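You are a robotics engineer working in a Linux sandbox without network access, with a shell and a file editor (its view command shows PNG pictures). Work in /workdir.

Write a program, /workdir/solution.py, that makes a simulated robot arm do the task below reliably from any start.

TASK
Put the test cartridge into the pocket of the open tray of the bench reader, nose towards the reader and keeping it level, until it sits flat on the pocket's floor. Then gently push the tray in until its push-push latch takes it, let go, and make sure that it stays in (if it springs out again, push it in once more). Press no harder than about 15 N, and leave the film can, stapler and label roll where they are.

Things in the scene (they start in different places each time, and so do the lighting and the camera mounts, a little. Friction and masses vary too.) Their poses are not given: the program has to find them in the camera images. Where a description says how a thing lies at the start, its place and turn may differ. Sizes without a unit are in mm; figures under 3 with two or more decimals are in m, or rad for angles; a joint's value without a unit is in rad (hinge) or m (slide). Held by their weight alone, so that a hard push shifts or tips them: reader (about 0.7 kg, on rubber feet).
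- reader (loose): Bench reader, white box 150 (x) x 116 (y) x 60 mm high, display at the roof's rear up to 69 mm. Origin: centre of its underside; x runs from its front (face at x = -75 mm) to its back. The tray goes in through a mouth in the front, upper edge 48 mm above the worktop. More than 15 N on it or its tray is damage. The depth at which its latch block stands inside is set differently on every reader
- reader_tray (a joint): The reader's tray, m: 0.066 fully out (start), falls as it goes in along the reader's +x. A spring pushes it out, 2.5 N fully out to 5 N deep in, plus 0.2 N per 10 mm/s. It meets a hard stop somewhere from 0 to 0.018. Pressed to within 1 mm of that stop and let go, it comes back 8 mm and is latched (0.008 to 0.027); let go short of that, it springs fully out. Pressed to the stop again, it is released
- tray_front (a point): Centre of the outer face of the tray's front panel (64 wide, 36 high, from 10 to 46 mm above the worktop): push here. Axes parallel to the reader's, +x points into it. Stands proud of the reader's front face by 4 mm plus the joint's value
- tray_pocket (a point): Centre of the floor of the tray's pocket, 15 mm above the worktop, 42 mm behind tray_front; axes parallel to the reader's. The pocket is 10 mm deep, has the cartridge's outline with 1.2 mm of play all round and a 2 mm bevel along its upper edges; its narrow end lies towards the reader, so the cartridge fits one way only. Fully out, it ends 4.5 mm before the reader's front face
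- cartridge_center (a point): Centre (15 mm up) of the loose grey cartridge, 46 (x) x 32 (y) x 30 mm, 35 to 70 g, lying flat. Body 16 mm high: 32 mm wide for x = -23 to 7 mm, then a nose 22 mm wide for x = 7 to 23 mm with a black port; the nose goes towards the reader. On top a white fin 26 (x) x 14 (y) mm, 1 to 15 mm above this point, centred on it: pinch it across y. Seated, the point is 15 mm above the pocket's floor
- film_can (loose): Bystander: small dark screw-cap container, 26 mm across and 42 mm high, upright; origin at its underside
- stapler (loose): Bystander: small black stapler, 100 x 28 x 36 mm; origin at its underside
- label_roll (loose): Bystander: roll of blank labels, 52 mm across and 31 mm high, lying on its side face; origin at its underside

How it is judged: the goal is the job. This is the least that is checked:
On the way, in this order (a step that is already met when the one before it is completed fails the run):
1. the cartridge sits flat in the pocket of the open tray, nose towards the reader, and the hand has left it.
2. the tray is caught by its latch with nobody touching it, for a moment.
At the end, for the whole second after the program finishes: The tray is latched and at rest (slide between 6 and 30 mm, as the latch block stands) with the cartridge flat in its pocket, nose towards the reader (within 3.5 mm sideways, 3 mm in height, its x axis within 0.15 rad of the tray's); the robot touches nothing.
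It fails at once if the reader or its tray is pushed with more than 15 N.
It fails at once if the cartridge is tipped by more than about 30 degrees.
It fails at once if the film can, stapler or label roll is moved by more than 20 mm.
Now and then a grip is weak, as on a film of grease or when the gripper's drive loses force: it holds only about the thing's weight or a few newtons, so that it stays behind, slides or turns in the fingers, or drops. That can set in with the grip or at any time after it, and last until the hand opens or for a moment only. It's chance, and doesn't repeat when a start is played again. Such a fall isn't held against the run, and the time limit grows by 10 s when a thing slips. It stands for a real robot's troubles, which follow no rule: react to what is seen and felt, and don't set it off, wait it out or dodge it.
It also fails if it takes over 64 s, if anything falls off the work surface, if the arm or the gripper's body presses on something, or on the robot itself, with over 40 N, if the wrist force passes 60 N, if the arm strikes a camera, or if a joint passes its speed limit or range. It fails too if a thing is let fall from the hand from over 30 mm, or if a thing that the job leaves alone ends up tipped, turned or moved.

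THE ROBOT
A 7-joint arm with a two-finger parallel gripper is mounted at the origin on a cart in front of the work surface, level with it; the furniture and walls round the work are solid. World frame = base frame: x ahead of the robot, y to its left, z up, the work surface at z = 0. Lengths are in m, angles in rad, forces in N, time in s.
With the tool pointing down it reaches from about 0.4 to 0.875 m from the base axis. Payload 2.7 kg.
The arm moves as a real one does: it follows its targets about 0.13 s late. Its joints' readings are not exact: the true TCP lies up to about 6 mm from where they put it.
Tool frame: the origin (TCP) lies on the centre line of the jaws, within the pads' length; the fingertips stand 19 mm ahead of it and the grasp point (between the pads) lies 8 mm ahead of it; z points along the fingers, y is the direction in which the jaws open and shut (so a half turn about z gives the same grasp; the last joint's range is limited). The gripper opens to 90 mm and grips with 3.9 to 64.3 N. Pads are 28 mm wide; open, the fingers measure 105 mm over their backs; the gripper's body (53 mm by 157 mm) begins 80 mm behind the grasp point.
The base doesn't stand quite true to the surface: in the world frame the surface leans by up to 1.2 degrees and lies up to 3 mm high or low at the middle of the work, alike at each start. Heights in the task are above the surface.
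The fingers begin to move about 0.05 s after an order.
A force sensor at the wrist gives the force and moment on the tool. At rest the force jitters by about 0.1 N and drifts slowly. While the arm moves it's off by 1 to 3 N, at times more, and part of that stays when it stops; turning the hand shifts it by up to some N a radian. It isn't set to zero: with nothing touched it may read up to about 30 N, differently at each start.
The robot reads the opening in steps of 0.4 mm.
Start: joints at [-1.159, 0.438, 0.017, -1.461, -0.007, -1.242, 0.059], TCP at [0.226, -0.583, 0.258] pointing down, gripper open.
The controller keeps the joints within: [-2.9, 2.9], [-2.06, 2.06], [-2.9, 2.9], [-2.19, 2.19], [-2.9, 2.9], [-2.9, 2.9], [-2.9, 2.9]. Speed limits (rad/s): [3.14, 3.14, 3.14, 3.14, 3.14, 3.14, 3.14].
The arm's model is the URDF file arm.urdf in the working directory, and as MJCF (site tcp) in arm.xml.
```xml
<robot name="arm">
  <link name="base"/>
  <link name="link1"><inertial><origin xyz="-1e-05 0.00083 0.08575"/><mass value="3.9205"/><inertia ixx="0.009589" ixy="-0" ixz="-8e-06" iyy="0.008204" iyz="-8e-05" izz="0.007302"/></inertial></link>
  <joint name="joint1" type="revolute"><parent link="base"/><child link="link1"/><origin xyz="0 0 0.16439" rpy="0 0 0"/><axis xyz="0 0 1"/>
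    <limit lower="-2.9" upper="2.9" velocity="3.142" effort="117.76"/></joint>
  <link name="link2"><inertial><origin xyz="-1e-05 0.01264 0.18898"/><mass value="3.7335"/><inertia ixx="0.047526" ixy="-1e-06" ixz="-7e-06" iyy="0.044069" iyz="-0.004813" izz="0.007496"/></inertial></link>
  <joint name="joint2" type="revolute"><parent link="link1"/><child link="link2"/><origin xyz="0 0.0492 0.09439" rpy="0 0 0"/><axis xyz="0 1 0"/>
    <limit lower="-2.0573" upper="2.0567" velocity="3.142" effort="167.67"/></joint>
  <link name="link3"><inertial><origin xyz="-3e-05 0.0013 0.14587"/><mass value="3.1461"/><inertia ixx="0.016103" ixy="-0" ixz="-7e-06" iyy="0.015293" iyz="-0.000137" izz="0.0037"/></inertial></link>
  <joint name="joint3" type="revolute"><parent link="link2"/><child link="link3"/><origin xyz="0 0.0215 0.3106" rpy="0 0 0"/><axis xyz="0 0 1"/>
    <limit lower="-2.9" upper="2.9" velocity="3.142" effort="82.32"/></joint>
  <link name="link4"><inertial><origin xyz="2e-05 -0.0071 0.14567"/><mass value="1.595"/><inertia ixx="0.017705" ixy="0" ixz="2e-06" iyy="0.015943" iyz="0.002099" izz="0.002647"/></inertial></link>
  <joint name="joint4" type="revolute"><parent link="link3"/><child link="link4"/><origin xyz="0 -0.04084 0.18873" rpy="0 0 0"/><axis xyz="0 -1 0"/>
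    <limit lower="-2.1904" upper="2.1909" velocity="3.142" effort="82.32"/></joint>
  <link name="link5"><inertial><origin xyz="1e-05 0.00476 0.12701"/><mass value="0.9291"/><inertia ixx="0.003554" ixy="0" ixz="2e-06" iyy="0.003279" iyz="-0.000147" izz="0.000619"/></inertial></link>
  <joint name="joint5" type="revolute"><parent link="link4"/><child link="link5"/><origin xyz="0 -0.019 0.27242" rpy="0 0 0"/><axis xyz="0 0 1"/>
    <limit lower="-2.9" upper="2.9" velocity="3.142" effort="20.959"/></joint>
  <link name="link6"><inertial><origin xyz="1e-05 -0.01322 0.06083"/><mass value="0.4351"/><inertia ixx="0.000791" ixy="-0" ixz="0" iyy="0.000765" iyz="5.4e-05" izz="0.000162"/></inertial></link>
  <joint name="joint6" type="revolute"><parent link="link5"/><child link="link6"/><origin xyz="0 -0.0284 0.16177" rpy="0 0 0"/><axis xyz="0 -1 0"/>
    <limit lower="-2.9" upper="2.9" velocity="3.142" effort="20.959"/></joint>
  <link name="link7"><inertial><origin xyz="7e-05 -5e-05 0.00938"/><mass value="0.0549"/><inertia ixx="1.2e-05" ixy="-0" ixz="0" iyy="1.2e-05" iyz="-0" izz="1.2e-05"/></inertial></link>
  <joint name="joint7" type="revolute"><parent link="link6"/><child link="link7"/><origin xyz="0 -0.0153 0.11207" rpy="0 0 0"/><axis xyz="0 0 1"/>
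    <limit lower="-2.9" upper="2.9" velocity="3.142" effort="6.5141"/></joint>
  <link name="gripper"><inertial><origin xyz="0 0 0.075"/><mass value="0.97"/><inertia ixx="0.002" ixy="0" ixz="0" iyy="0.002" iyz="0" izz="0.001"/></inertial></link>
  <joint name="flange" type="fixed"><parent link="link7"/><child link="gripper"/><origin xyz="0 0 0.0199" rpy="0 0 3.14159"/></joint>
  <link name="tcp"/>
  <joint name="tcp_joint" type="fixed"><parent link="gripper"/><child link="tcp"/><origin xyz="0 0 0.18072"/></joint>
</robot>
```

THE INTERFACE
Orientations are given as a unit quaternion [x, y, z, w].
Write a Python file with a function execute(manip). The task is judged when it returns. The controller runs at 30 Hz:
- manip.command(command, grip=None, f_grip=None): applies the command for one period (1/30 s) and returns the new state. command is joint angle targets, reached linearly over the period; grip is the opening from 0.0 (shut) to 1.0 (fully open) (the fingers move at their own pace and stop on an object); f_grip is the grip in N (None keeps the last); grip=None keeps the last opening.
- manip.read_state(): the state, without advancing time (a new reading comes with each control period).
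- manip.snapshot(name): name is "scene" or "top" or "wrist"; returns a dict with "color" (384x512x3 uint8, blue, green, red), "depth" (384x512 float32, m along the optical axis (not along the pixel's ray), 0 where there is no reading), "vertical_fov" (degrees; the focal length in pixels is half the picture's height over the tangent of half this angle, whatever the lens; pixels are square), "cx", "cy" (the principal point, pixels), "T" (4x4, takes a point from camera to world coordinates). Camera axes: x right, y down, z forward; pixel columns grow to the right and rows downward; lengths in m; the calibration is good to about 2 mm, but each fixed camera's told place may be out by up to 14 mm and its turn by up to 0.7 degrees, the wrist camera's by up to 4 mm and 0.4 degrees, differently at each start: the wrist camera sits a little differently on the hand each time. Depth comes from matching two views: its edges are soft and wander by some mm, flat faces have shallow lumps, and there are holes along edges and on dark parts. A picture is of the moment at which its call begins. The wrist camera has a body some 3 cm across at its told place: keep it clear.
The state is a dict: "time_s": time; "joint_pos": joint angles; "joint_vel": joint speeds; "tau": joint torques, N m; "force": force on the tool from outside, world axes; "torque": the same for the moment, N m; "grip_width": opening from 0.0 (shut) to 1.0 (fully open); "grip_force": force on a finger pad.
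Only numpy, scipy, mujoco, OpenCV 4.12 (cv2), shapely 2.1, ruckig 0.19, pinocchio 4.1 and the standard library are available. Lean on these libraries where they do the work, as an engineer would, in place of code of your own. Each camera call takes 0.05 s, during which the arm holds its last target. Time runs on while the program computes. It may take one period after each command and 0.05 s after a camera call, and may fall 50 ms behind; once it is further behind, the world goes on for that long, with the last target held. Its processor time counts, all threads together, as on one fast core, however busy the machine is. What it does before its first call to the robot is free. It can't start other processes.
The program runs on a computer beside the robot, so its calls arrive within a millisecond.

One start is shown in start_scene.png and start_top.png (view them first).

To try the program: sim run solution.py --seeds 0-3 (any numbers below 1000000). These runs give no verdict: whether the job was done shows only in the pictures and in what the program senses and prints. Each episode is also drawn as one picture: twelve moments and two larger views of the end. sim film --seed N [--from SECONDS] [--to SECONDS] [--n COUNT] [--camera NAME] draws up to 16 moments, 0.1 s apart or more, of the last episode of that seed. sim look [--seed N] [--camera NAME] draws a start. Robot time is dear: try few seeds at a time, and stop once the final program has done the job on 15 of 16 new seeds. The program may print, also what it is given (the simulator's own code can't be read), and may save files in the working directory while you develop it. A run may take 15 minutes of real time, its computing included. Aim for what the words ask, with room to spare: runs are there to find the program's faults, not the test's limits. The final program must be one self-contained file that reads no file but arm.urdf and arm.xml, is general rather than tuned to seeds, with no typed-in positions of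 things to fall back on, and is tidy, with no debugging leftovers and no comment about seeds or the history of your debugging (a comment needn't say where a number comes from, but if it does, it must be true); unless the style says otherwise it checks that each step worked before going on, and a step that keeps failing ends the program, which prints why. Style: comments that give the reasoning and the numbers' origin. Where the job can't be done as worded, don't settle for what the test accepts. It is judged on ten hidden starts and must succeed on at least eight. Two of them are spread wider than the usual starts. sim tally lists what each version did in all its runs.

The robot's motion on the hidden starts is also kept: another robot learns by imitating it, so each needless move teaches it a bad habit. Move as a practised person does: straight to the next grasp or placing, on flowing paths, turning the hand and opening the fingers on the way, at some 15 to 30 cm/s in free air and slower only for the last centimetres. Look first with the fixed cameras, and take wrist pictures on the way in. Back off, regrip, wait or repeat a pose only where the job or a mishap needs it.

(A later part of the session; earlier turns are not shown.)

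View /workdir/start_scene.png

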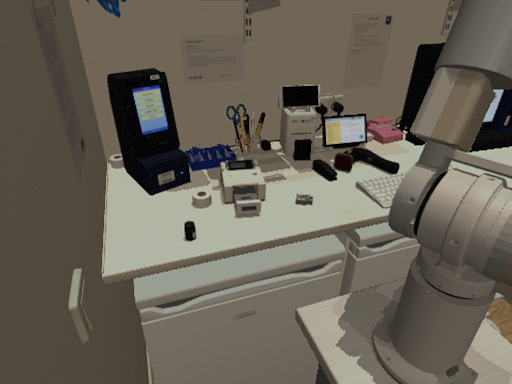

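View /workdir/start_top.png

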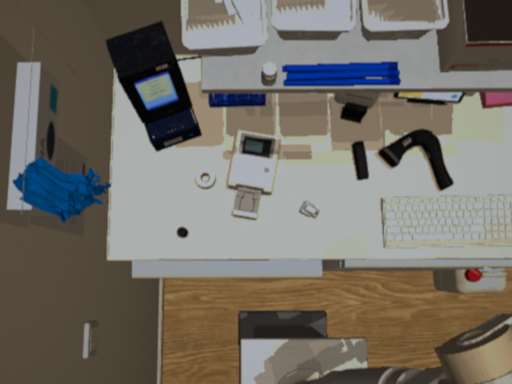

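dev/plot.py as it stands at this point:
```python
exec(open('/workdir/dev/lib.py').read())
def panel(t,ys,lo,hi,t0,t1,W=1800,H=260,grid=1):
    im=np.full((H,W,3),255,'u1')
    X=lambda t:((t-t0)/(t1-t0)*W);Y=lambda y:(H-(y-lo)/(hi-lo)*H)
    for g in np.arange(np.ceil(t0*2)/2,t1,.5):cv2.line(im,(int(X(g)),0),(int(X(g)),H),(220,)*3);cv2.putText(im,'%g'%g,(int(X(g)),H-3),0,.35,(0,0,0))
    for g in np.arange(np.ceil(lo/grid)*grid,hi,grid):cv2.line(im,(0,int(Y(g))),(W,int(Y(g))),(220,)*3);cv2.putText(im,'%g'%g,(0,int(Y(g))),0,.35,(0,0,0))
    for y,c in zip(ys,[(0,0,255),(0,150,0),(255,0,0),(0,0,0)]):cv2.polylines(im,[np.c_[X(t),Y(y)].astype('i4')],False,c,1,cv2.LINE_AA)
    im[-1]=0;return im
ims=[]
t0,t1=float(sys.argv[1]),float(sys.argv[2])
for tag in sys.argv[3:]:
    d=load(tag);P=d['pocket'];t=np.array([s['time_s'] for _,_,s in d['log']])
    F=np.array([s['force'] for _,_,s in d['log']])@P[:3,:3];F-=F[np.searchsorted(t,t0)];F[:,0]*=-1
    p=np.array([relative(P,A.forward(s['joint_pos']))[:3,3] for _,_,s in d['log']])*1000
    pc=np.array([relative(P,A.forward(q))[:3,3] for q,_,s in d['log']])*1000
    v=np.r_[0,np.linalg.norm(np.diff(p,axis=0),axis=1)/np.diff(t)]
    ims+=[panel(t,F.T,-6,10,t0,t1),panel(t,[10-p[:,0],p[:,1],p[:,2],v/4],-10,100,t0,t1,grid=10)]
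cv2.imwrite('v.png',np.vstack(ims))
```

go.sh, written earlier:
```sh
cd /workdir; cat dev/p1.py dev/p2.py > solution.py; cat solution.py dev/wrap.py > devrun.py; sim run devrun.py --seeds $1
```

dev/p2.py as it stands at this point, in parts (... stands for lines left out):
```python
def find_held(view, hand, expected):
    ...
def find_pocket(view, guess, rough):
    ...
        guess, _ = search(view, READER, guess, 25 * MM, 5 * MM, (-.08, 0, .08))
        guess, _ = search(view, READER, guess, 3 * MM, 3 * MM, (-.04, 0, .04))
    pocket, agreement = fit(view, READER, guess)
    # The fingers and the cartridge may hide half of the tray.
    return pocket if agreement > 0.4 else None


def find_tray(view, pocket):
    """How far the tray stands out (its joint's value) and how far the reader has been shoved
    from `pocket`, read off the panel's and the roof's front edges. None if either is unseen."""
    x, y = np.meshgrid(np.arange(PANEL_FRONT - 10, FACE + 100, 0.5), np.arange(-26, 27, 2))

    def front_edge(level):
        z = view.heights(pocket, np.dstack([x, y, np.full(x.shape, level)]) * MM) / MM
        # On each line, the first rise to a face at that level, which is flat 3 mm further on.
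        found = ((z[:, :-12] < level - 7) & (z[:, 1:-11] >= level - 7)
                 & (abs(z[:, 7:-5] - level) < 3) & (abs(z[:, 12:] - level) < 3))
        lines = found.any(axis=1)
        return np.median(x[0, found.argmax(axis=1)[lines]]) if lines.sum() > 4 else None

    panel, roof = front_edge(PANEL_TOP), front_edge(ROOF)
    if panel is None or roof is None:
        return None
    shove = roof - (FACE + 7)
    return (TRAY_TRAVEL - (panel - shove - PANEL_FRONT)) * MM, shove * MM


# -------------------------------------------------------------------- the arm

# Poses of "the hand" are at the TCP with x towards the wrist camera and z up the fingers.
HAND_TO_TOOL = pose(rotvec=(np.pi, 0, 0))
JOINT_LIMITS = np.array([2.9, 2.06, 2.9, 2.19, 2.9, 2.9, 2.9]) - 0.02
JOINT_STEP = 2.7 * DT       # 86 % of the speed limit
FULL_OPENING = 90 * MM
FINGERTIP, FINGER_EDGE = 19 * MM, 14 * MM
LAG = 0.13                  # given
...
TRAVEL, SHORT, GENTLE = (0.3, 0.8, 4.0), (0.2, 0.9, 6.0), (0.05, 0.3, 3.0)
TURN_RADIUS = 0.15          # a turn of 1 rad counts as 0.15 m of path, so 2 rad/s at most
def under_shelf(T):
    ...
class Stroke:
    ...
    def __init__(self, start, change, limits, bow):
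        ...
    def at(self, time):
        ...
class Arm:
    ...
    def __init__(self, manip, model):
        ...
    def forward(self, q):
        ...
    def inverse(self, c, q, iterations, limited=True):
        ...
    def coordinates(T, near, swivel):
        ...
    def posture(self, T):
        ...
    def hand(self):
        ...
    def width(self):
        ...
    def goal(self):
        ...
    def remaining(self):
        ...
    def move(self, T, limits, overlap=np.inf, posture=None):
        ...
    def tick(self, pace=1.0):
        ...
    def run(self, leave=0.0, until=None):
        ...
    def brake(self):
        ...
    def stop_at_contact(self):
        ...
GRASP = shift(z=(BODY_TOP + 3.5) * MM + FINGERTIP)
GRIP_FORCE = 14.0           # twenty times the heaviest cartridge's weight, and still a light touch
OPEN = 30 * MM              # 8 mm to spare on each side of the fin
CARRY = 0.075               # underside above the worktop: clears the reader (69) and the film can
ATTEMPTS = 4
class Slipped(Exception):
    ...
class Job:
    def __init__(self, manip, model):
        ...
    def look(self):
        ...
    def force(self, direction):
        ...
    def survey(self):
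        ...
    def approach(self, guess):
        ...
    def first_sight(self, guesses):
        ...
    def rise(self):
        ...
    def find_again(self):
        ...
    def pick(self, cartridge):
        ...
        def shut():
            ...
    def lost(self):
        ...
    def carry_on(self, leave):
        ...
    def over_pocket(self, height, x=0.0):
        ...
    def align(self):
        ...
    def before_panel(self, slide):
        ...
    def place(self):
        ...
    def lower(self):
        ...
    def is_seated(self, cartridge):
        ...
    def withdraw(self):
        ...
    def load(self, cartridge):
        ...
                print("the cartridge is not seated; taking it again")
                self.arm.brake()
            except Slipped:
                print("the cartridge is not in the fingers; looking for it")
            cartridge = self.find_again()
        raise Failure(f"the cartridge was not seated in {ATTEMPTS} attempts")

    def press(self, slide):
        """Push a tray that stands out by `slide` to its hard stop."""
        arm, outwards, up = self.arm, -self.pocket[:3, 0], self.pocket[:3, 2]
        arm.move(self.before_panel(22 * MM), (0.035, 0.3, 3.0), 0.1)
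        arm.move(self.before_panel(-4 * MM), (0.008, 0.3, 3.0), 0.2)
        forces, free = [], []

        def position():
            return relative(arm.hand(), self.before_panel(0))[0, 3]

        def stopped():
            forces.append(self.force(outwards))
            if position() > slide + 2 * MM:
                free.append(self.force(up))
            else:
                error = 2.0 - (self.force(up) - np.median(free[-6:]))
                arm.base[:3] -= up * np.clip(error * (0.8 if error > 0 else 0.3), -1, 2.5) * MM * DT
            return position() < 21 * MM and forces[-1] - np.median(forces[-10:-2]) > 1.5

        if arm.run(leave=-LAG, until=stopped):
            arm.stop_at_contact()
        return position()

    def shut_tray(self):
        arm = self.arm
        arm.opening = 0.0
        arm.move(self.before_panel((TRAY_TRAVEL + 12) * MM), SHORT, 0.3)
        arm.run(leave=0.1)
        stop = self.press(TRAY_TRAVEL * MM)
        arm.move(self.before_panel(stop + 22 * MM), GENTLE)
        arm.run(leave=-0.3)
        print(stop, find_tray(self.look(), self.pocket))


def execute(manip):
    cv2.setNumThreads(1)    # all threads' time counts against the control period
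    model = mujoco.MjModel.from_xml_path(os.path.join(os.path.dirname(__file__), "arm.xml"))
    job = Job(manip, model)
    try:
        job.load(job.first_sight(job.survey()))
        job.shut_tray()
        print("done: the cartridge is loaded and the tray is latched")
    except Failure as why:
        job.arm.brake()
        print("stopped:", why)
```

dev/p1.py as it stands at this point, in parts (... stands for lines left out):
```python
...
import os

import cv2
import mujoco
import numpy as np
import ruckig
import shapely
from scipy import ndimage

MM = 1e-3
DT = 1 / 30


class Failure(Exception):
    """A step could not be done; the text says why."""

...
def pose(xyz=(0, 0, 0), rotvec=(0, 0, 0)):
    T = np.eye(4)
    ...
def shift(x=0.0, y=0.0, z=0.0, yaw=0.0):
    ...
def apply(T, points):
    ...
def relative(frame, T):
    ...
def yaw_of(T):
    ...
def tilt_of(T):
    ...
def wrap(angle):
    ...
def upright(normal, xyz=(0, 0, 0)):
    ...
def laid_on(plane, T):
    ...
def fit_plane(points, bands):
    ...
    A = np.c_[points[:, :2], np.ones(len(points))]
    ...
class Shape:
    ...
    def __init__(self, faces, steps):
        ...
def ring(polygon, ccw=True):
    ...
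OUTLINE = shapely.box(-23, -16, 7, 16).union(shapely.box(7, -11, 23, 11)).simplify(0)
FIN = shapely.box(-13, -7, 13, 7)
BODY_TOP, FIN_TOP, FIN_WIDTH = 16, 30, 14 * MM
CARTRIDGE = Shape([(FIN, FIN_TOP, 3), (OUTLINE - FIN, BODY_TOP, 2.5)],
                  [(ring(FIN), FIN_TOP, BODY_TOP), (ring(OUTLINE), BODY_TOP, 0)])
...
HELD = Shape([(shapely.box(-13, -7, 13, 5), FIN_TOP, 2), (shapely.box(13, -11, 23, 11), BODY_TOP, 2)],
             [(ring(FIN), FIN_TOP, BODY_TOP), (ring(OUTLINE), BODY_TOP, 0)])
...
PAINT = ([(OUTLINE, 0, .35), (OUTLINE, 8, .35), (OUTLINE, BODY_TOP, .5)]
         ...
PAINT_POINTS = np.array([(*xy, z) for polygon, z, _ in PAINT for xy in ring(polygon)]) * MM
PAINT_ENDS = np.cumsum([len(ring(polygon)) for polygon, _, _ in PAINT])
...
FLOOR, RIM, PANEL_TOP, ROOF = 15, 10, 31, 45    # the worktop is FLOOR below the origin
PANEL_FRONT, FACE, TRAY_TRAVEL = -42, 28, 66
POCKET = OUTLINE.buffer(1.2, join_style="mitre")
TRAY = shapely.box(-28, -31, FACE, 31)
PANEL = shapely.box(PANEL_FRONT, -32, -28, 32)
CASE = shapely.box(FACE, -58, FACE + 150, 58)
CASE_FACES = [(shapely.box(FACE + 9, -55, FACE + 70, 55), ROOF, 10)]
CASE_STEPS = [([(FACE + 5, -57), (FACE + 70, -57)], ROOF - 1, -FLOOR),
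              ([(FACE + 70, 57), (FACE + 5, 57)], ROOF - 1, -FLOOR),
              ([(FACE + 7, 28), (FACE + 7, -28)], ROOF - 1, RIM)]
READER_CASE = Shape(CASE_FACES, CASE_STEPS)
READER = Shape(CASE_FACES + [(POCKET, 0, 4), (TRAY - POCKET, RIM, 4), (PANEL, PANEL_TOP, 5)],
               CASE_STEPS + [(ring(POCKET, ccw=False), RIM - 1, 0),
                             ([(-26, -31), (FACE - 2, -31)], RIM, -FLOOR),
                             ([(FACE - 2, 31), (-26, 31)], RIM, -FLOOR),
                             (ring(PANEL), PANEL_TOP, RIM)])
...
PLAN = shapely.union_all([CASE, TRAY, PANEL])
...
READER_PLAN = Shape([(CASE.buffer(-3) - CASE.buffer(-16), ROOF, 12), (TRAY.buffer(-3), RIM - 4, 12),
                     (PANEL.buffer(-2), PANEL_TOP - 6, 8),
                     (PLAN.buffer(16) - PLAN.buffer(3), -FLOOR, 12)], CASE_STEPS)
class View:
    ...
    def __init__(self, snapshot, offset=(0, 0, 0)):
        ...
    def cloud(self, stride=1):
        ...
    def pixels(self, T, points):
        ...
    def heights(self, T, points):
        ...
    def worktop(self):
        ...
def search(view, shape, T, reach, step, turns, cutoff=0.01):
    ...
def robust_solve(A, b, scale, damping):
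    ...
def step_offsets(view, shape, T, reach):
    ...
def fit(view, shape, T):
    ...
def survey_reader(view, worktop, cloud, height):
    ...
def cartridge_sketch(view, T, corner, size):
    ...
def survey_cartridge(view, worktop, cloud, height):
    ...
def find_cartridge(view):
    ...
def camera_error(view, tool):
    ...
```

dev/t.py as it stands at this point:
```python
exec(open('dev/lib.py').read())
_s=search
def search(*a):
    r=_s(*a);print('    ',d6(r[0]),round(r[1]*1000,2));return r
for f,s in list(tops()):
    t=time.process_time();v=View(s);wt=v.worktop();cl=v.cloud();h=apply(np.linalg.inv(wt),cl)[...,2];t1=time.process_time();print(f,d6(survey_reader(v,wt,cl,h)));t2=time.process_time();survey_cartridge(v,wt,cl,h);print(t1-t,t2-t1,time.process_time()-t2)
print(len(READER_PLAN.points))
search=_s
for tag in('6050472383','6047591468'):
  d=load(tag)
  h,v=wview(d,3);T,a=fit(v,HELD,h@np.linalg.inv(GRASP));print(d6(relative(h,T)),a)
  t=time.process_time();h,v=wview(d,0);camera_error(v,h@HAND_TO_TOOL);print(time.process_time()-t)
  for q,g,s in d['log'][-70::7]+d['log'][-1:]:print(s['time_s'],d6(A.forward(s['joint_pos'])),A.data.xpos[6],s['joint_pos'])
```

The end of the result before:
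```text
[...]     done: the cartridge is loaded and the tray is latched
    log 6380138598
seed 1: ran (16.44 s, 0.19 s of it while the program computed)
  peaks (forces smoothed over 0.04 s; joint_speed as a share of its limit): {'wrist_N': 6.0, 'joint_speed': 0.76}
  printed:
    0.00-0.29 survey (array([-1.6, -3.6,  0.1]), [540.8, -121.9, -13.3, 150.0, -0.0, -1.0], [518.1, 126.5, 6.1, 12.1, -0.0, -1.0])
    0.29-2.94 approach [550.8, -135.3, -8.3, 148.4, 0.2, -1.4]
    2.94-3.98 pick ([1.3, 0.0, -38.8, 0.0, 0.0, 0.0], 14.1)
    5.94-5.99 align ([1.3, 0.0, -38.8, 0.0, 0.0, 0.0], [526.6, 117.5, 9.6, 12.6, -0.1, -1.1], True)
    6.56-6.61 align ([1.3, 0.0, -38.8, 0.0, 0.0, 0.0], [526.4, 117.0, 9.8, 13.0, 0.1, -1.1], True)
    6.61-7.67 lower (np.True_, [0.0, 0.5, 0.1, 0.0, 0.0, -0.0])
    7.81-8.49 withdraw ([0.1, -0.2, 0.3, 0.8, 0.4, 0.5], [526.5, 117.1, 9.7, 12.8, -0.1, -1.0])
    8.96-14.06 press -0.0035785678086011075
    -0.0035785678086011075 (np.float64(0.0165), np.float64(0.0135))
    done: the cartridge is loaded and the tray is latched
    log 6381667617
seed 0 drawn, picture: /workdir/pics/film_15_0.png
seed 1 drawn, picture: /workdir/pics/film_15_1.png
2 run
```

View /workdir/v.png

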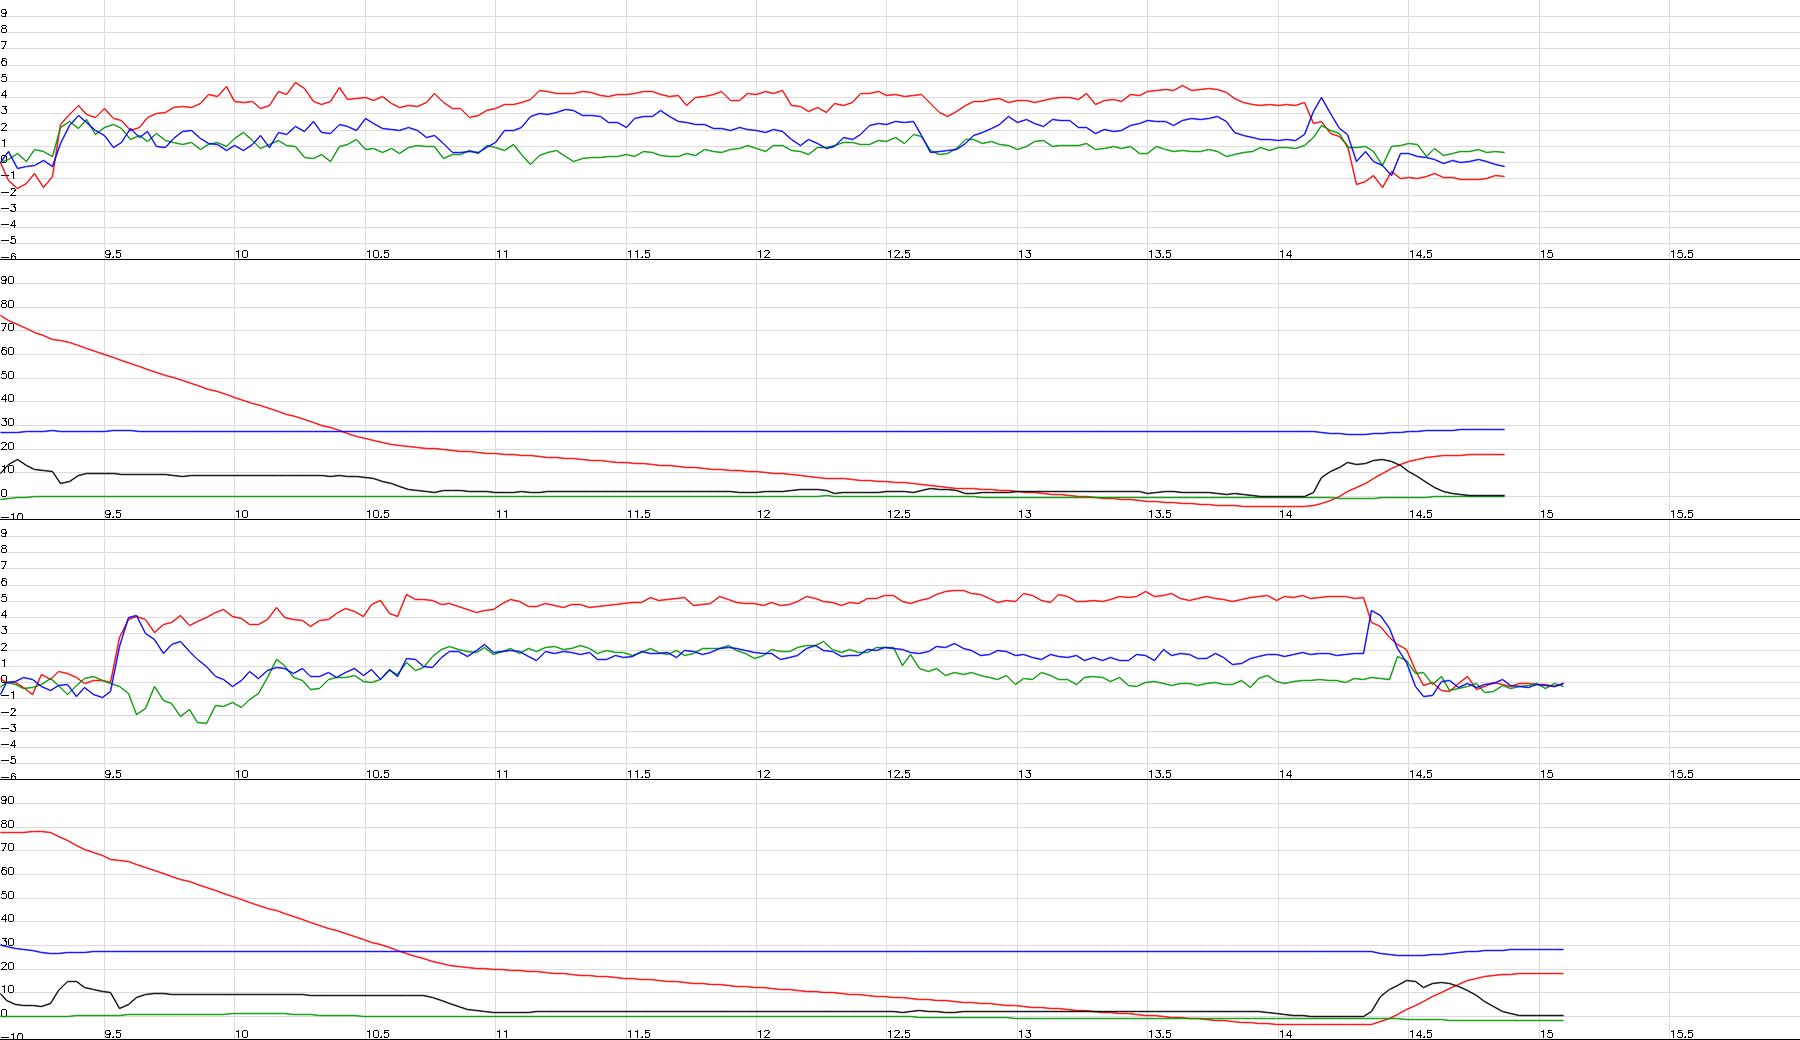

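```bash
cd /workdir; python3 - <<'E'
s=open('dev/p2.py').read()
a=s.index("def find_tray");b=s.index("# -------------------------------------------------------------------- the arm")
s=s[:a]+'''def front_edge(view, pocket, level):
    """x, in the pocket's frame, of the first face `level` mm high along the tray; None if unseen."""
    x, y = np.meshgrid(np.arange(PANEL_FRONT - 10, FACE + 70, 0.5), np.arange(-26, 27, 2))
    z = view.heights(pocket, np.dstack([x, y, np.full(x.shape, level)]) * MM) / MM
    # On each line, a rise to a face at that level that is flat from 3 to 6 mm further on.
    found = ((z[:, :-12] < level - 7) & (z[:, 1:-11] >= level - 7)
             & (abs(z[:, 7:-5] - level) < 3) & (abs(z[:, 12:] - level) < 3))
    edges = x[0, found.argmax(axis=1)[found.any(axis=1)]]
    return trim_mean(edges, 0.25) * MM if len(edges) > 4 else None


'''+s[b:]
a=s.index("    def press(self");b=s.index("def execute")
s=s[:a]+'''    def press(self, slide):
        """Push a tray that stands out by `slide` to its hard stop."""
        arm, outwards, up = self.arm, -self.pocket[:3, 0], self.pocket[:3, 2]
        arm.move(self.before_panel(22 * MM), (0.035, 0.3, 3.0), 0.1)
        arm.move(self.before_panel(-4 * MM), (0.008, 0.3, 3.0), 0.2)
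        forces, free, roof = [], [], []

        def position():
            return relative(arm.hand(), self.before_panel(0))[0, 3]

        def stopped():
            forces.append(self.force(outwards))
            if position() > slide + 2 * MM:
                free.append(self.force(up))
            else:
                wanted = np.interp(position(), (0.03, 0.06), (5.5, 2.5))
                error = wanted - (self.force(up) - np.median(free[-6:]))
                arm.base[:3] -= up * np.clip(error * (0.8 if error > 0 else 0.3), -1, 2.5) * MM * DT
            if position() < 22 * MM and len(forces) % 8 == 0:
                roof.append(front_edge(self.look(), self.pocket, ROOF))
                print(round(arm.state['time_s'],2), round(position()*1000,1), round(roof[-1]*1000,2))
                if roof[-1] - roof[0] > 3 * MM:
                    return True
            return position() < 21 * MM and forces[-1] - np.median(forces[-10:-2]) > 2.5

        if arm.run(leave=-LAG, until=stopped):
            arm.stop_at_contact()
        return position()

    def shut_tray(self):
        arm = self.arm
        arm.opening = 0.0
        arm.move(self.before_panel((TRAY_TRAVEL + 12) * MM), SHORT, 0.3)
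        arm.run(leave=0.1)
        stop = self.press(TRAY_TRAVEL * MM)
        arm.move(self.before_panel(stop + 22 * MM), GENTLE)
        arm.run(leave=-0.3)
        view = self.look()
        print(stop, front_edge(view, self.pocket, ROOF), front_edge(view, self.pocket, PANEL_TOP))


'''+s[b:]
open('dev/p2.py','w').write(s)
s=open('dev/p1.py').read()
s=s.replace("from scipy import ndimage\n","from scipy import ndimage\nfrom scipy.stats import trim_mean\n")
open('dev/p1.py','w').write(s)
E
sh dev/go.sh 2-4 | tee out.txt; python3 dev/plot.py 9 17 $(grep -o 'log [0-9]*' out.txt | cut -c5-)
```

View /workdir/v.png

```text
seed 2: ran (19.05 s, 0.25 s of it while the program computed)
  peaks (forces smoothed over 0.04 s; joint_speed as a share of its limit): {'wrist_N': 9.13, 'joint_speed': 0.64}
  printed:
    0.00-0.35 survey (array([-2.5, -0.3,  1.1]), [553.6, -99.8, 6.3, -60.0, -0.4, -0.9], [535.3, 100.6, 24.3, -10.5, -0.4, -0.9])
    0.35-3.07 approach [544.5, -98.4, -6.4, 109.5, 0.3, -1.4]
    3.07-5.55 approach [545.4, -98.0, -6.5, -59.4, -0.7, -1.7]
    3.07-8.75 pick ([-0.8, 0.0, -38.5, 0.0, 0.0, 0.0], 14.1)
    10.18-10.23 align ([-0.8, 0.0, -38.5, 0.0, 0.0, 0.0], [515.8, 101.8, 10.7, -12.2, -0.2, -0.8], True)
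    10.77-10.82 align ([-0.8, 0.0, -38.5, 0.0, 0.0, 0.0], [515.4, 101.8, 10.7, -12.1, -0.1, -1.0], True)
    10.82-11.85 lower (np.True_, [-0.0, 0.3, 0.2, 0.1, -0.0, 0.0])
    11.98-12.70 withdraw ([1.0, -0.1, 0.2, -0.9, -0.0, 0.4], [514.8, 101.7, 10.6, -12.0, -0.1, -0.9])
    15.03 21.8 37.27
    15.35 19.1 37.53
    15.67 16.9 37.73
    15.98 15.0 37.73
    16.3 13.2 39.1
    16.62 11.1 41.2
    13.17-16.67 press 0.01110267532819359
    0.01110267532819359 0.0409 0.006333333333333333
    done: the cartridge is loaded and the tray is latched
    log 6507245386
seed 3: ran (20.6 s, 0.2 s of it while the program computed)
  peaks (forces smoothed over 0.04 s; joint_speed as a share of its limit): {'wrist_N': 10.56, 'joint_speed': 0.69}
  printed:
    0.00-0.30 survey (array([ 0.4, -0.7, -1.4]), [451.8, -116.3, -2.3, 60.0, 0.1, -0.4], [509.6, -5.9, 13.3, 4.3, 0.1, -0.4])
    0.30-2.78 approach [451.9, -99.7, -6.7, 62.1, 0.2, -0.8]
    2.78-3.92 pick ([0.0, 0.0, -38.2, 0.0, 0.0, 0.0], 14.1)
    the cartridge is not in the fingers; looking for it
    4.52-5.23 find_again [447.4, -97.2, -6.7, 63.3, -1.4, -0.8]
    5.23-6.43 pick ([-0.7, 0.0, -39.8, 0.0, 0.0, 0.0], 14.1)
    the cartridge is not in the fingers; looking for it
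    7.03-7.75 find_again [442.6, -95.6, -6.6, 63.3, -1.0, -1.2]
    7.75-8.95 pick ([-0.8, 0.0, -39.5, 0.0, 0.0, 0.0], 14.1)
    10.22-10.27 align ([-0.8, 0.0, -39.5, 0.0, 0.0, 0.0], [496.7, 9.8, 9.2, 2.3, 0.1, -1.1], True)
    10.80-10.85 align ([-0.8, 0.0, -39.5, 0.0, 0.0, 0.0], [496.7, 9.5, 9.1, 2.4, 0.0, -1.2], True)
    10.85-11.85 lower (np.True_, [-0.0, 0.5, 0.4, 0.1, 0.0, -0.0])
    11.98-12.67 withdraw ([-0.6, -0.0, 0.2, 0.2, 0.6, 0.8], [496.8, 9.6, 9.0, 2.1, -0.1, -1.2])
    15.0 21.5 37.03
    15.32 18.8 37.07
    15.63 16.7 37.4
    15.95 14.6 37.27
    16.27 12.5 37.3
    16.58 10.4 37.5
    16.9 8.3 37.53
    17.22 6.3 37.37
    17.53 4.3 37.07
    17.85 3.2 38.2
    18.17 0.9 40.37
    13.13-18.22 press 0.0009305104399971453
    0.0009305104399971453 0.040766666666666666 0.016233333333333336
    done: the cartridge is loaded and the tray is latched
    log 6520391881
seed 4: ran (15.52 s, 0.17 s of it while the program computed)
  peaks (forces smoothed over 0.04 s; joint_speed as a share of its limit): {'wrist_N': 10.25, 'joint_speed': 0.79}
  printed:
    0.00-0.28 survey (array([ 1.1, -0.9,  3.7]), [501.1, -98.5, -16.3, 140.0, 0.2, -0.7], [433.3, 207.1, 2.8, -13.0, 0.2, -0.7])
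    0.28-2.92 approach [514.4, -100.3, -7.3, 139.1, -0.2, -0.9]
    2.92-3.89 pick ([0.1, 0.0, -38.3, 0.0, 0.0, 0.0], 14.1)
    5.99-6.04 align ([0.1, 0.0, -38.3, 0.0, 0.0, 0.0], [434.8, 204.8, 11.2, -11.9, -0.3, -1.1], True)
    6.58-6.62 align ([0.1, 0.0, -38.3, 0.0, 0.0, 0.0], [434.4, 204.7, 11.4, -11.9, -0.0, -1.0], True)
    6.62-7.69 lower (np.True_, [0.2, -0.1, 0.0, -0.0, -0.0, -0.0])
    7.83-8.54 withdraw ([0.1, -0.3, 0.1, 0.2, -0.2, 0.0], [434.5, 204.6, 11.4, -12.0, -0.1, -1.1])
    10.88 21.6 36.1
    11.19 19.0 36.33
    11.51 16.9 36.1
    11.82 14.7 36.37
    12.14 12.7 36.37
    12.46 11.3 36.57
    12.78 9.4 38.63
    13.09 7.2 40.6
    9.01-13.14 press 0.0072361016349036245
    0.0072361016349036245 0.040766666666666666 0.009766666666666668
    done: the cartridge is loaded and the tray is latched
    log 6503428955
seed 2 drawn, picture: /workdir/pics/film_18_2.png
seed 3 drawn, picture: /workdir/pics/film_18_3.png
seed 4 drawn, picture: /workdir/pics/film_18_4.png
3 run
```

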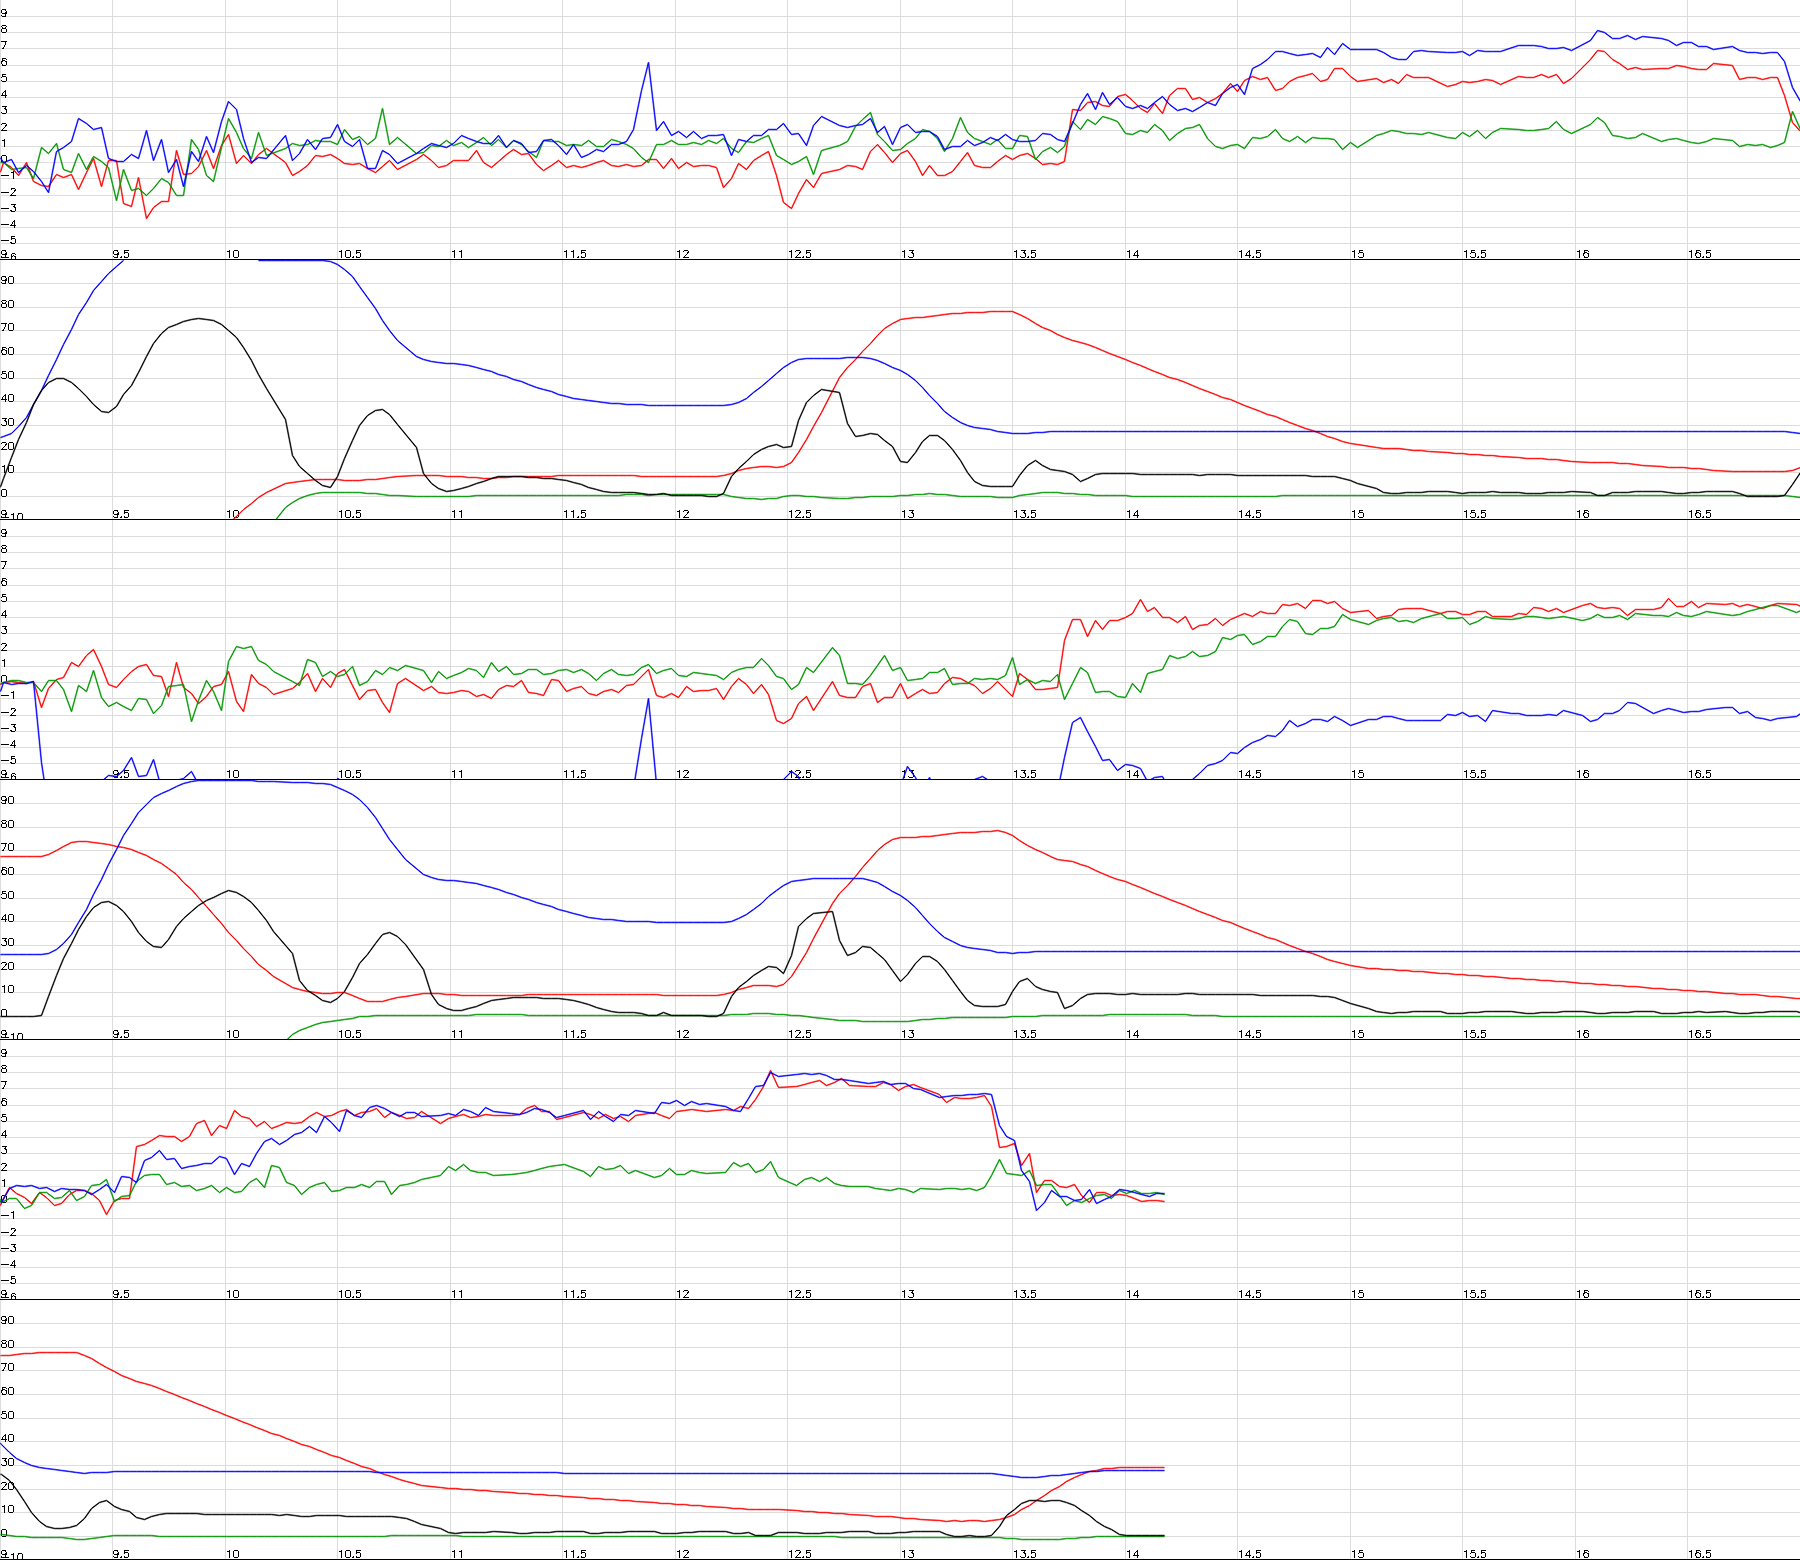

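```bash
cd /workdir; cat > dev/t.py <<'E'
exec(open('dev/lib.py').read())
d=load('6507245386');sheet(d,[2,3,4],'v.png')
_f=fit;_s=search
def fit(*a):
    r=_f(*a);print('   fit',d6(a[2]),d6(r[0]),r[1]);return r
for i in(2,3,4):
    h,v=wview(d,i);print(d6(h));print(d6(find_cartridge(v)))
d=load('6520391881')
for q,g,s in d['log']:
    if 3.4<s['time_s']<4.6 or 6.1<s['time_s']<7.1 or 8.6<s['time_s']<9.4: print(round(s['time_s'],2),d6(A.forward(s['joint_pos'])),s['force'],round(s['grip_width']*90,1),round(s['grip_force'],1))
E
python3 dev/t.py
```

View /workdir/v.png

```text
[552.93 -97.27  95.62 -59.89  -0.66  -0.85]
   fit [545.25 -98.17  -6.49 110.79   0.4    0.84] [544.52 -98.37  -6.4  109.49   0.28  -1.35] 0.6013071895424836
[544.52 -98.37  -6.4  109.49   0.28  -1.35]
[550.29 -99.89  86.33 109.54  -0.25  -1.26]
   fit [544.85 -98.3   -6.47 -59.59  -2.07  -1.35] [545.37 -98.01  -6.53 -59.37  -0.74  -1.69] 0.8888888888888888
[545.37 -98.01  -6.53 -59.37  -0.74  -1.69]
[519.82  83.7  110.66 -15.65  -0.25  -1.13]
   fit [530.15  74.82  -9.88  37.29   0.51   2.12] [533.75  78.27  -9.65  39.28   0.55  -2.36] 0.20261437908496732
   fit [536.61 119.46  -9.04 -23.97  -0.29  -1.61] [539.36 119.18  -9.01  -7.44  -0.27  -4.  ] 0.23529411764705882
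   fit [ 537.35   76.2    58.47 -107.21   -3.38    0.6 ] [ 533.6    78.16   58.42 -108.03    1.14   -0.37] 0.20261437908496732
   fit [520.46  85.53  72.05 155.5   -0.2    0.71] [518.65  83.26  72.07 160.18  -1.48   0.85] 0.35294117647058826
None
3.42 [ 451.84 -100.27   43.13   62.16    0.26   -0.83] [ 2.89 -0.21  0.16] 30.0 0.0
3.45 [ 451.51 -100.16   39.44   62.17    0.32   -0.84] [ 2.13 -0.37 -0.53] 30.0 0.0
3.48 [ 451.24 -100.11   36.46   62.16    0.37   -0.85] [ 3.12 -0.23  0.14] 30.0 0.0
3.52 [ 451.06 -100.07   34.24   62.16    0.4    -0.86] [ 2.99 -0.39 -0.11] 30.0 0.0
3.55 [ 451.01 -100.07   32.78   62.16    0.41   -0.86] [ 2.83  0.03 -0.08] 30.0 0.0
3.58 [ 451.11 -100.09   31.94   62.15    0.39   -0.85] [ 2.77 -0.57 -0.03] 30.0 0.0
3.62 [ 451.3  -100.12   31.57   62.15    0.36   -0.85] [ 3.38 -0.7  -0.11] 30.0 0.0
3.65 [ 451.55 -100.16   31.49   62.16    0.32   -0.84] [ 3.52 -0.96  0.19] 30.0 0.0
3.68 [ 451.74 -100.19   31.5    62.16    0.29   -0.84] [ 3.52 -0.73  0.43] 29.7 0.0
3.72 [ 451.82 -100.2    31.49   62.16    0.27   -0.83] [ 3.25 -0.83  0.33] 27.5 0.0
3.75 [ 451.87 -100.21   31.49   62.16    0.26   -0.83] [ 3.15 -0.6   0.14] 24.2 0.0
3.78 [ 451.9  -100.21   31.49   62.16    0.26   -0.83] [ 3.26 -0.74  0.38] 20.6 0.0
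3.82 [ 451.92 -100.23   31.49   62.16    0.25   -0.83] [ 3.37 -0.75  0.28] 17.0 0.0
3.85 [ 451.93 -100.23   31.49   62.16    0.25   -0.83] [ 3.19 -0.78  0.41] 14.1 14.0
3.88 [ 451.93 -100.23   31.5    62.16    0.25   -0.83] [ 3.22 -0.65  0.49] 14.1 14.0
3.92 [ 451.93 -100.22   31.49   62.16    0.25   -0.83] [ 3.16 -0.65  0.47] 14.1 14.0
3.95 [ 451.93 -100.22   31.49   62.16    0.25   -0.83] [ 3.28 -0.72  0.44] 14.1 14.0
3.98 [ 451.93 -100.22   31.49   62.16    0.25   -0.83] [ 3.09 -0.72  0.47] 14.1 14.0
4.02 [ 451.94 -100.23   31.49   62.16    0.25   -0.83] [ 3.35 -0.83  0.53] 14.1 10.5
4.05 [ 451.94 -100.22   31.49   62.16    0.25   -0.83] [ 3.14 -0.78  0.59] 14.1 3.3
4.08 [ 451.94 -100.22   31.49   62.16    0.25   -0.83] [ 3.13 -0.72  0.21] 14.1 1.4
4.12 [ 451.93 -100.23   31.49   62.16    0.25   -0.83] [ 3.16 -0.76  0.13] 14.1 1.1
4.15 [ 451.84 -100.2    31.76   62.16    0.26   -0.83] [ 4.41 -1.03 -1.07] 14.1 1.0
4.18 [ 450.88 -100.02   32.84   62.16    0.4    -0.86] [ 4.41 -0.53 -1.72] 14.1 1.0
4.22 [449.45 -99.74  34.91  62.16   0.59  -0.9 ] [ 5.51 -0.81 -0.73] 14.1 1.0
4.25 [447.91 -99.44  38.01  62.17   0.77  -0.94] [ 3.55 -1.64 -0.98] 14.1 1.0
4.28 [446.87 -99.21  42.22  62.18   0.88  -0.97] [ 4.12 -0.76 -0.68] 10.5 0.0
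4.32 [446.56 -99.08  47.34  62.19   0.9   -0.99] [ 3.97 -1.07 -0.32] 5.1 0.0
4.35 [446.72 -99.03  53.15  62.17   0.86  -1.  ] [ 3.32 -2.18 -1.  ] 2.5 0.0
4.38 [447.1  -99.    59.33  62.12   0.81  -1.  ] [ 2.78 -1.34  0.15] 1.4 0.0
4.42 [447.61 -99.    65.47  62.05   0.73  -1.01] [3.77 0.17 0.66] 0.7 0.0
4.45 [448.19 -99.    71.18  61.95   0.64  -1.  ] [ 2.32 -1.07  1.86] 0.4 0.0
4.48 [448.76 -98.83  76.11  61.84   0.55  -1.  ] [3.28 0.16 1.32] 0.4 0.0
4.52 [449.25 -98.6   80.13  61.73   0.48  -1.  ] [2.95 0.15 0.3 ] 0.4 0.0
4.55 [449.76 -98.36  83.23  61.64   0.43  -1.  ] [3.18 0.38 1.32] 0.4 0.0
4.58 [450.26 -98.2   85.4   61.58   0.38  -1.  ] [ 3.64 -0.34  1.31] 1.1 0.0
6.13 [448.78 -98.13  35.47  63.52  -1.61  -0.69] [ 3.5  -1.3  -0.03] 30.0 0.0
6.17 [448.51 -98.01  34.78  63.5   -1.59  -0.71] [ 3.19 -1.08  0.21] 30.0 0.0
6.2 [448.31 -97.91  34.29  63.48  -1.57  -0.72] [ 3.16 -1.12  0.31] 29.7 0.0
6.23 [448.14 -97.83  33.95  63.46  -1.56  -0.73] [ 2.87 -0.81  0.24] 27.5 0.0
6.27 [447.99 -97.76  33.68  63.45  -1.55  -0.74] [ 3.16 -0.37  0.27] 24.2 0.0
6.3 [447.84 -97.69  33.44  63.43  -1.53  -0.75] [ 3.21 -0.73  0.43] 20.6 0.0
6.33 [447.68 -97.64  33.22  63.42  -1.51  -0.76] [ 3.24 -0.66 -0.07] 17.0 0.0
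6.37 [447.56 -97.6   33.07  63.41  -1.49  -0.77] [ 3.08 -0.75  5.04] 14.1 14.1
6.4 [447.55 -97.6   33.06  63.41  -1.49  -0.77] [ 3.04 -0.45  7.69] 14.1 14.0
6.43 [447.55 -97.6   33.06  63.41  -1.49  -0.77] [ 2.98 -0.56  7.43] 14.1 14.0
6.47 [447.55 -97.59  33.06  63.41  -1.49  -0.77] [ 2.97 -0.52  7.32] 14.1 14.0
6.5 [447.55 -97.6   33.06  63.41  -1.49  -0.77] [ 2.98 -0.49  7.27] 14.1 14.0
6.53 [447.56 -97.6   33.06  63.41  -1.49  -0.77] [ 2.9  -0.59  7.39] 14.1 14.0
6.57 [447.47 -97.56  32.99  63.41  -1.48  -0.77] [ 3.11 -0.18  1.62] 14.1 10.5
6.6 [447.49 -97.59  33.    63.41  -1.49  -0.77] [ 3.46 -0.82  1.07] 14.1 3.3
6.63 [447.43 -97.67  32.98  63.4   -1.48  -0.77] [ 3.56 -0.25  0.35] 14.1 1.7
6.67 [447.35 -97.77  33.01  63.38  -1.47  -0.78] [ 4.72 -0.32 -0.07] 14.1 1.4
6.7 [446.23 -97.69  33.55  63.37  -1.29  -0.81] [ 3.45  0.08 -1.14] 14.1 1.4
6.73 [444.55 -97.46  35.12  63.36  -1.05  -0.86] [ 4.14 -0.29 -0.86] 14.1 1.4
6.77 [442.83 -97.18  37.82  63.35  -0.83  -0.91] [ 4.41  0.79 -0.51] 14.1 1.4
6.8 [441.37 -96.9   41.66  63.32  -0.67  -0.96] [ 3.38 -0.65 -1.63] 10.8 0.0
6.83 [440.73 -96.7   46.53  63.29  -0.62  -0.99] [ 2.55 -0.33 -1.54] 5.4 0.0
6.87 [440.73 -96.56  52.17  63.26  -0.64  -1.01] [ 3.64 -0.74 -1.55] 2.5 0.0
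6.9 [441.12 -96.49  58.27  63.21  -0.7   -1.02] [ 3.63 -0.59 -1.16] 1.4 0.0
6.93 [441.72 -96.46  64.41  63.14  -0.79  -1.03] [ 4.01 -0.96 -0.01] 0.7 0.0
6.97 [442.4  -96.46  70.13  63.05  -0.9   -1.03] [4.09 0.71 0.4 ] 0.4 0.0
7.0 [443.03 -96.46  75.1   62.93  -1.    -1.04] [ 4.58 -0.85  0.56] 0.4 0.0
7.03 [443.54 -96.47  79.17  62.8   -1.07  -1.04] [ 3.83 -1.61  0.52] 0.4 0.0
7.07 [444.07 -96.49  82.34  62.69  -1.14  -1.04] [ 3.8  -1.21  1.43] 0.4 0.0
8.62 [443.72 -96.48  35.11  63.48  -1.14  -1.13] [ 3.26 -0.76 -0.2 ] 30.0 0.0
8.65 [443.52 -96.39  34.3   63.46  -1.13  -1.14] [ 3.45 -0.35  0.28] 30.0 0.0
8.68 [443.41 -96.33  33.82  63.45  -1.13  -1.15] [ 3.49 -0.75  0.29] 30.0 0.0
8.72 [443.34 -96.27  33.54  63.43  -1.14  -1.15] [ 3.19 -0.73 -0.13] 29.7 0.0
8.75 [443.28 -96.21  33.35  63.42  -1.14  -1.16] [ 3.32 -0.66  0.01] 27.5 0.0
8.78 [443.22 -96.17  33.22  63.41  -1.14  -1.17] [ 3.18 -0.6   0.23] 24.2 0.0
8.82 [443.12 -96.12  33.1   63.4   -1.14  -1.17] [ 3.35 -0.69  0.08] 20.6 0.0
8.85 [443.02 -96.07  32.97  63.39  -1.13  -1.18] [ 3.24 -0.75  0.21] 17.0 0.0
8.88 [442.93 -96.06  32.88  63.38  -1.12  -1.18] [ 3.49 -1.16  1.94] 14.1 14.0
8.92 [442.93 -96.06  32.86  63.38  -1.12  -1.18] [ 3.56 -0.83  4.49] 14.1 14.0
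8.95 [442.94 -96.05  32.86  63.39  -1.12  -1.18] [ 3.41 -0.8   4.68] 14.1 14.0
8.98 [442.93 -96.06  32.86  63.38  -1.12  -1.18] [ 3.52 -0.79  5.63] 14.1 14.0
9.02 [442.93 -96.06  32.85  63.38  -1.12  -1.18] [ 3.28 -0.67  6.73] 14.1 14.0
9.05 [442.95 -96.06  32.86  63.39  -1.12  -1.18] [ 3.19 -0.51  6.62] 14.1 14.0
9.08 [442.94 -96.06  32.86  63.38  -1.12  -1.18] [ 3.29 -0.56  6.69] 14.1 14.0
9.12 [442.94 -96.05  32.85  63.38  -1.12  -1.18] [ 3.31 -0.66  6.64] 14.1 14.0
9.15 [442.94 -96.06  32.85  63.39  -1.12  -1.18] [ 3.23 -0.67  6.77] 14.1 14.0
9.18 [442.91 -96.04  32.89  63.39  -1.12  -1.19] [ 4.87 -1.06  1.82] 14.1 14.0
9.22 [441.95 -95.85  33.41  63.38  -0.97  -1.22] [ 3.63 -0.36 -1.09] 14.1 14.0
9.25 [440.28 -95.47  34.93  63.39  -0.72  -1.28] [ 3.09 -0.38 -0.9 ] 14.1 14.0
9.28 [438.49 -95.07  37.6   63.39  -0.49  -1.34] [ 3.03 -0.95 -0.84] 14.1 14.0
9.32 [436.98 -94.69  41.41  63.34  -0.32  -1.39] [ 2.13 -2.32 -1.16] 14.1 14.0
9.35 [436.32 -94.43  46.25  63.3   -0.26  -1.43] [ 2.33 -0.71 -0.76] 14.1 14.0
9.38 [436.32 -94.26  51.89  63.26  -0.28  -1.45] [ 1.67 -1.13 -1.02] 14.1 14.0
```

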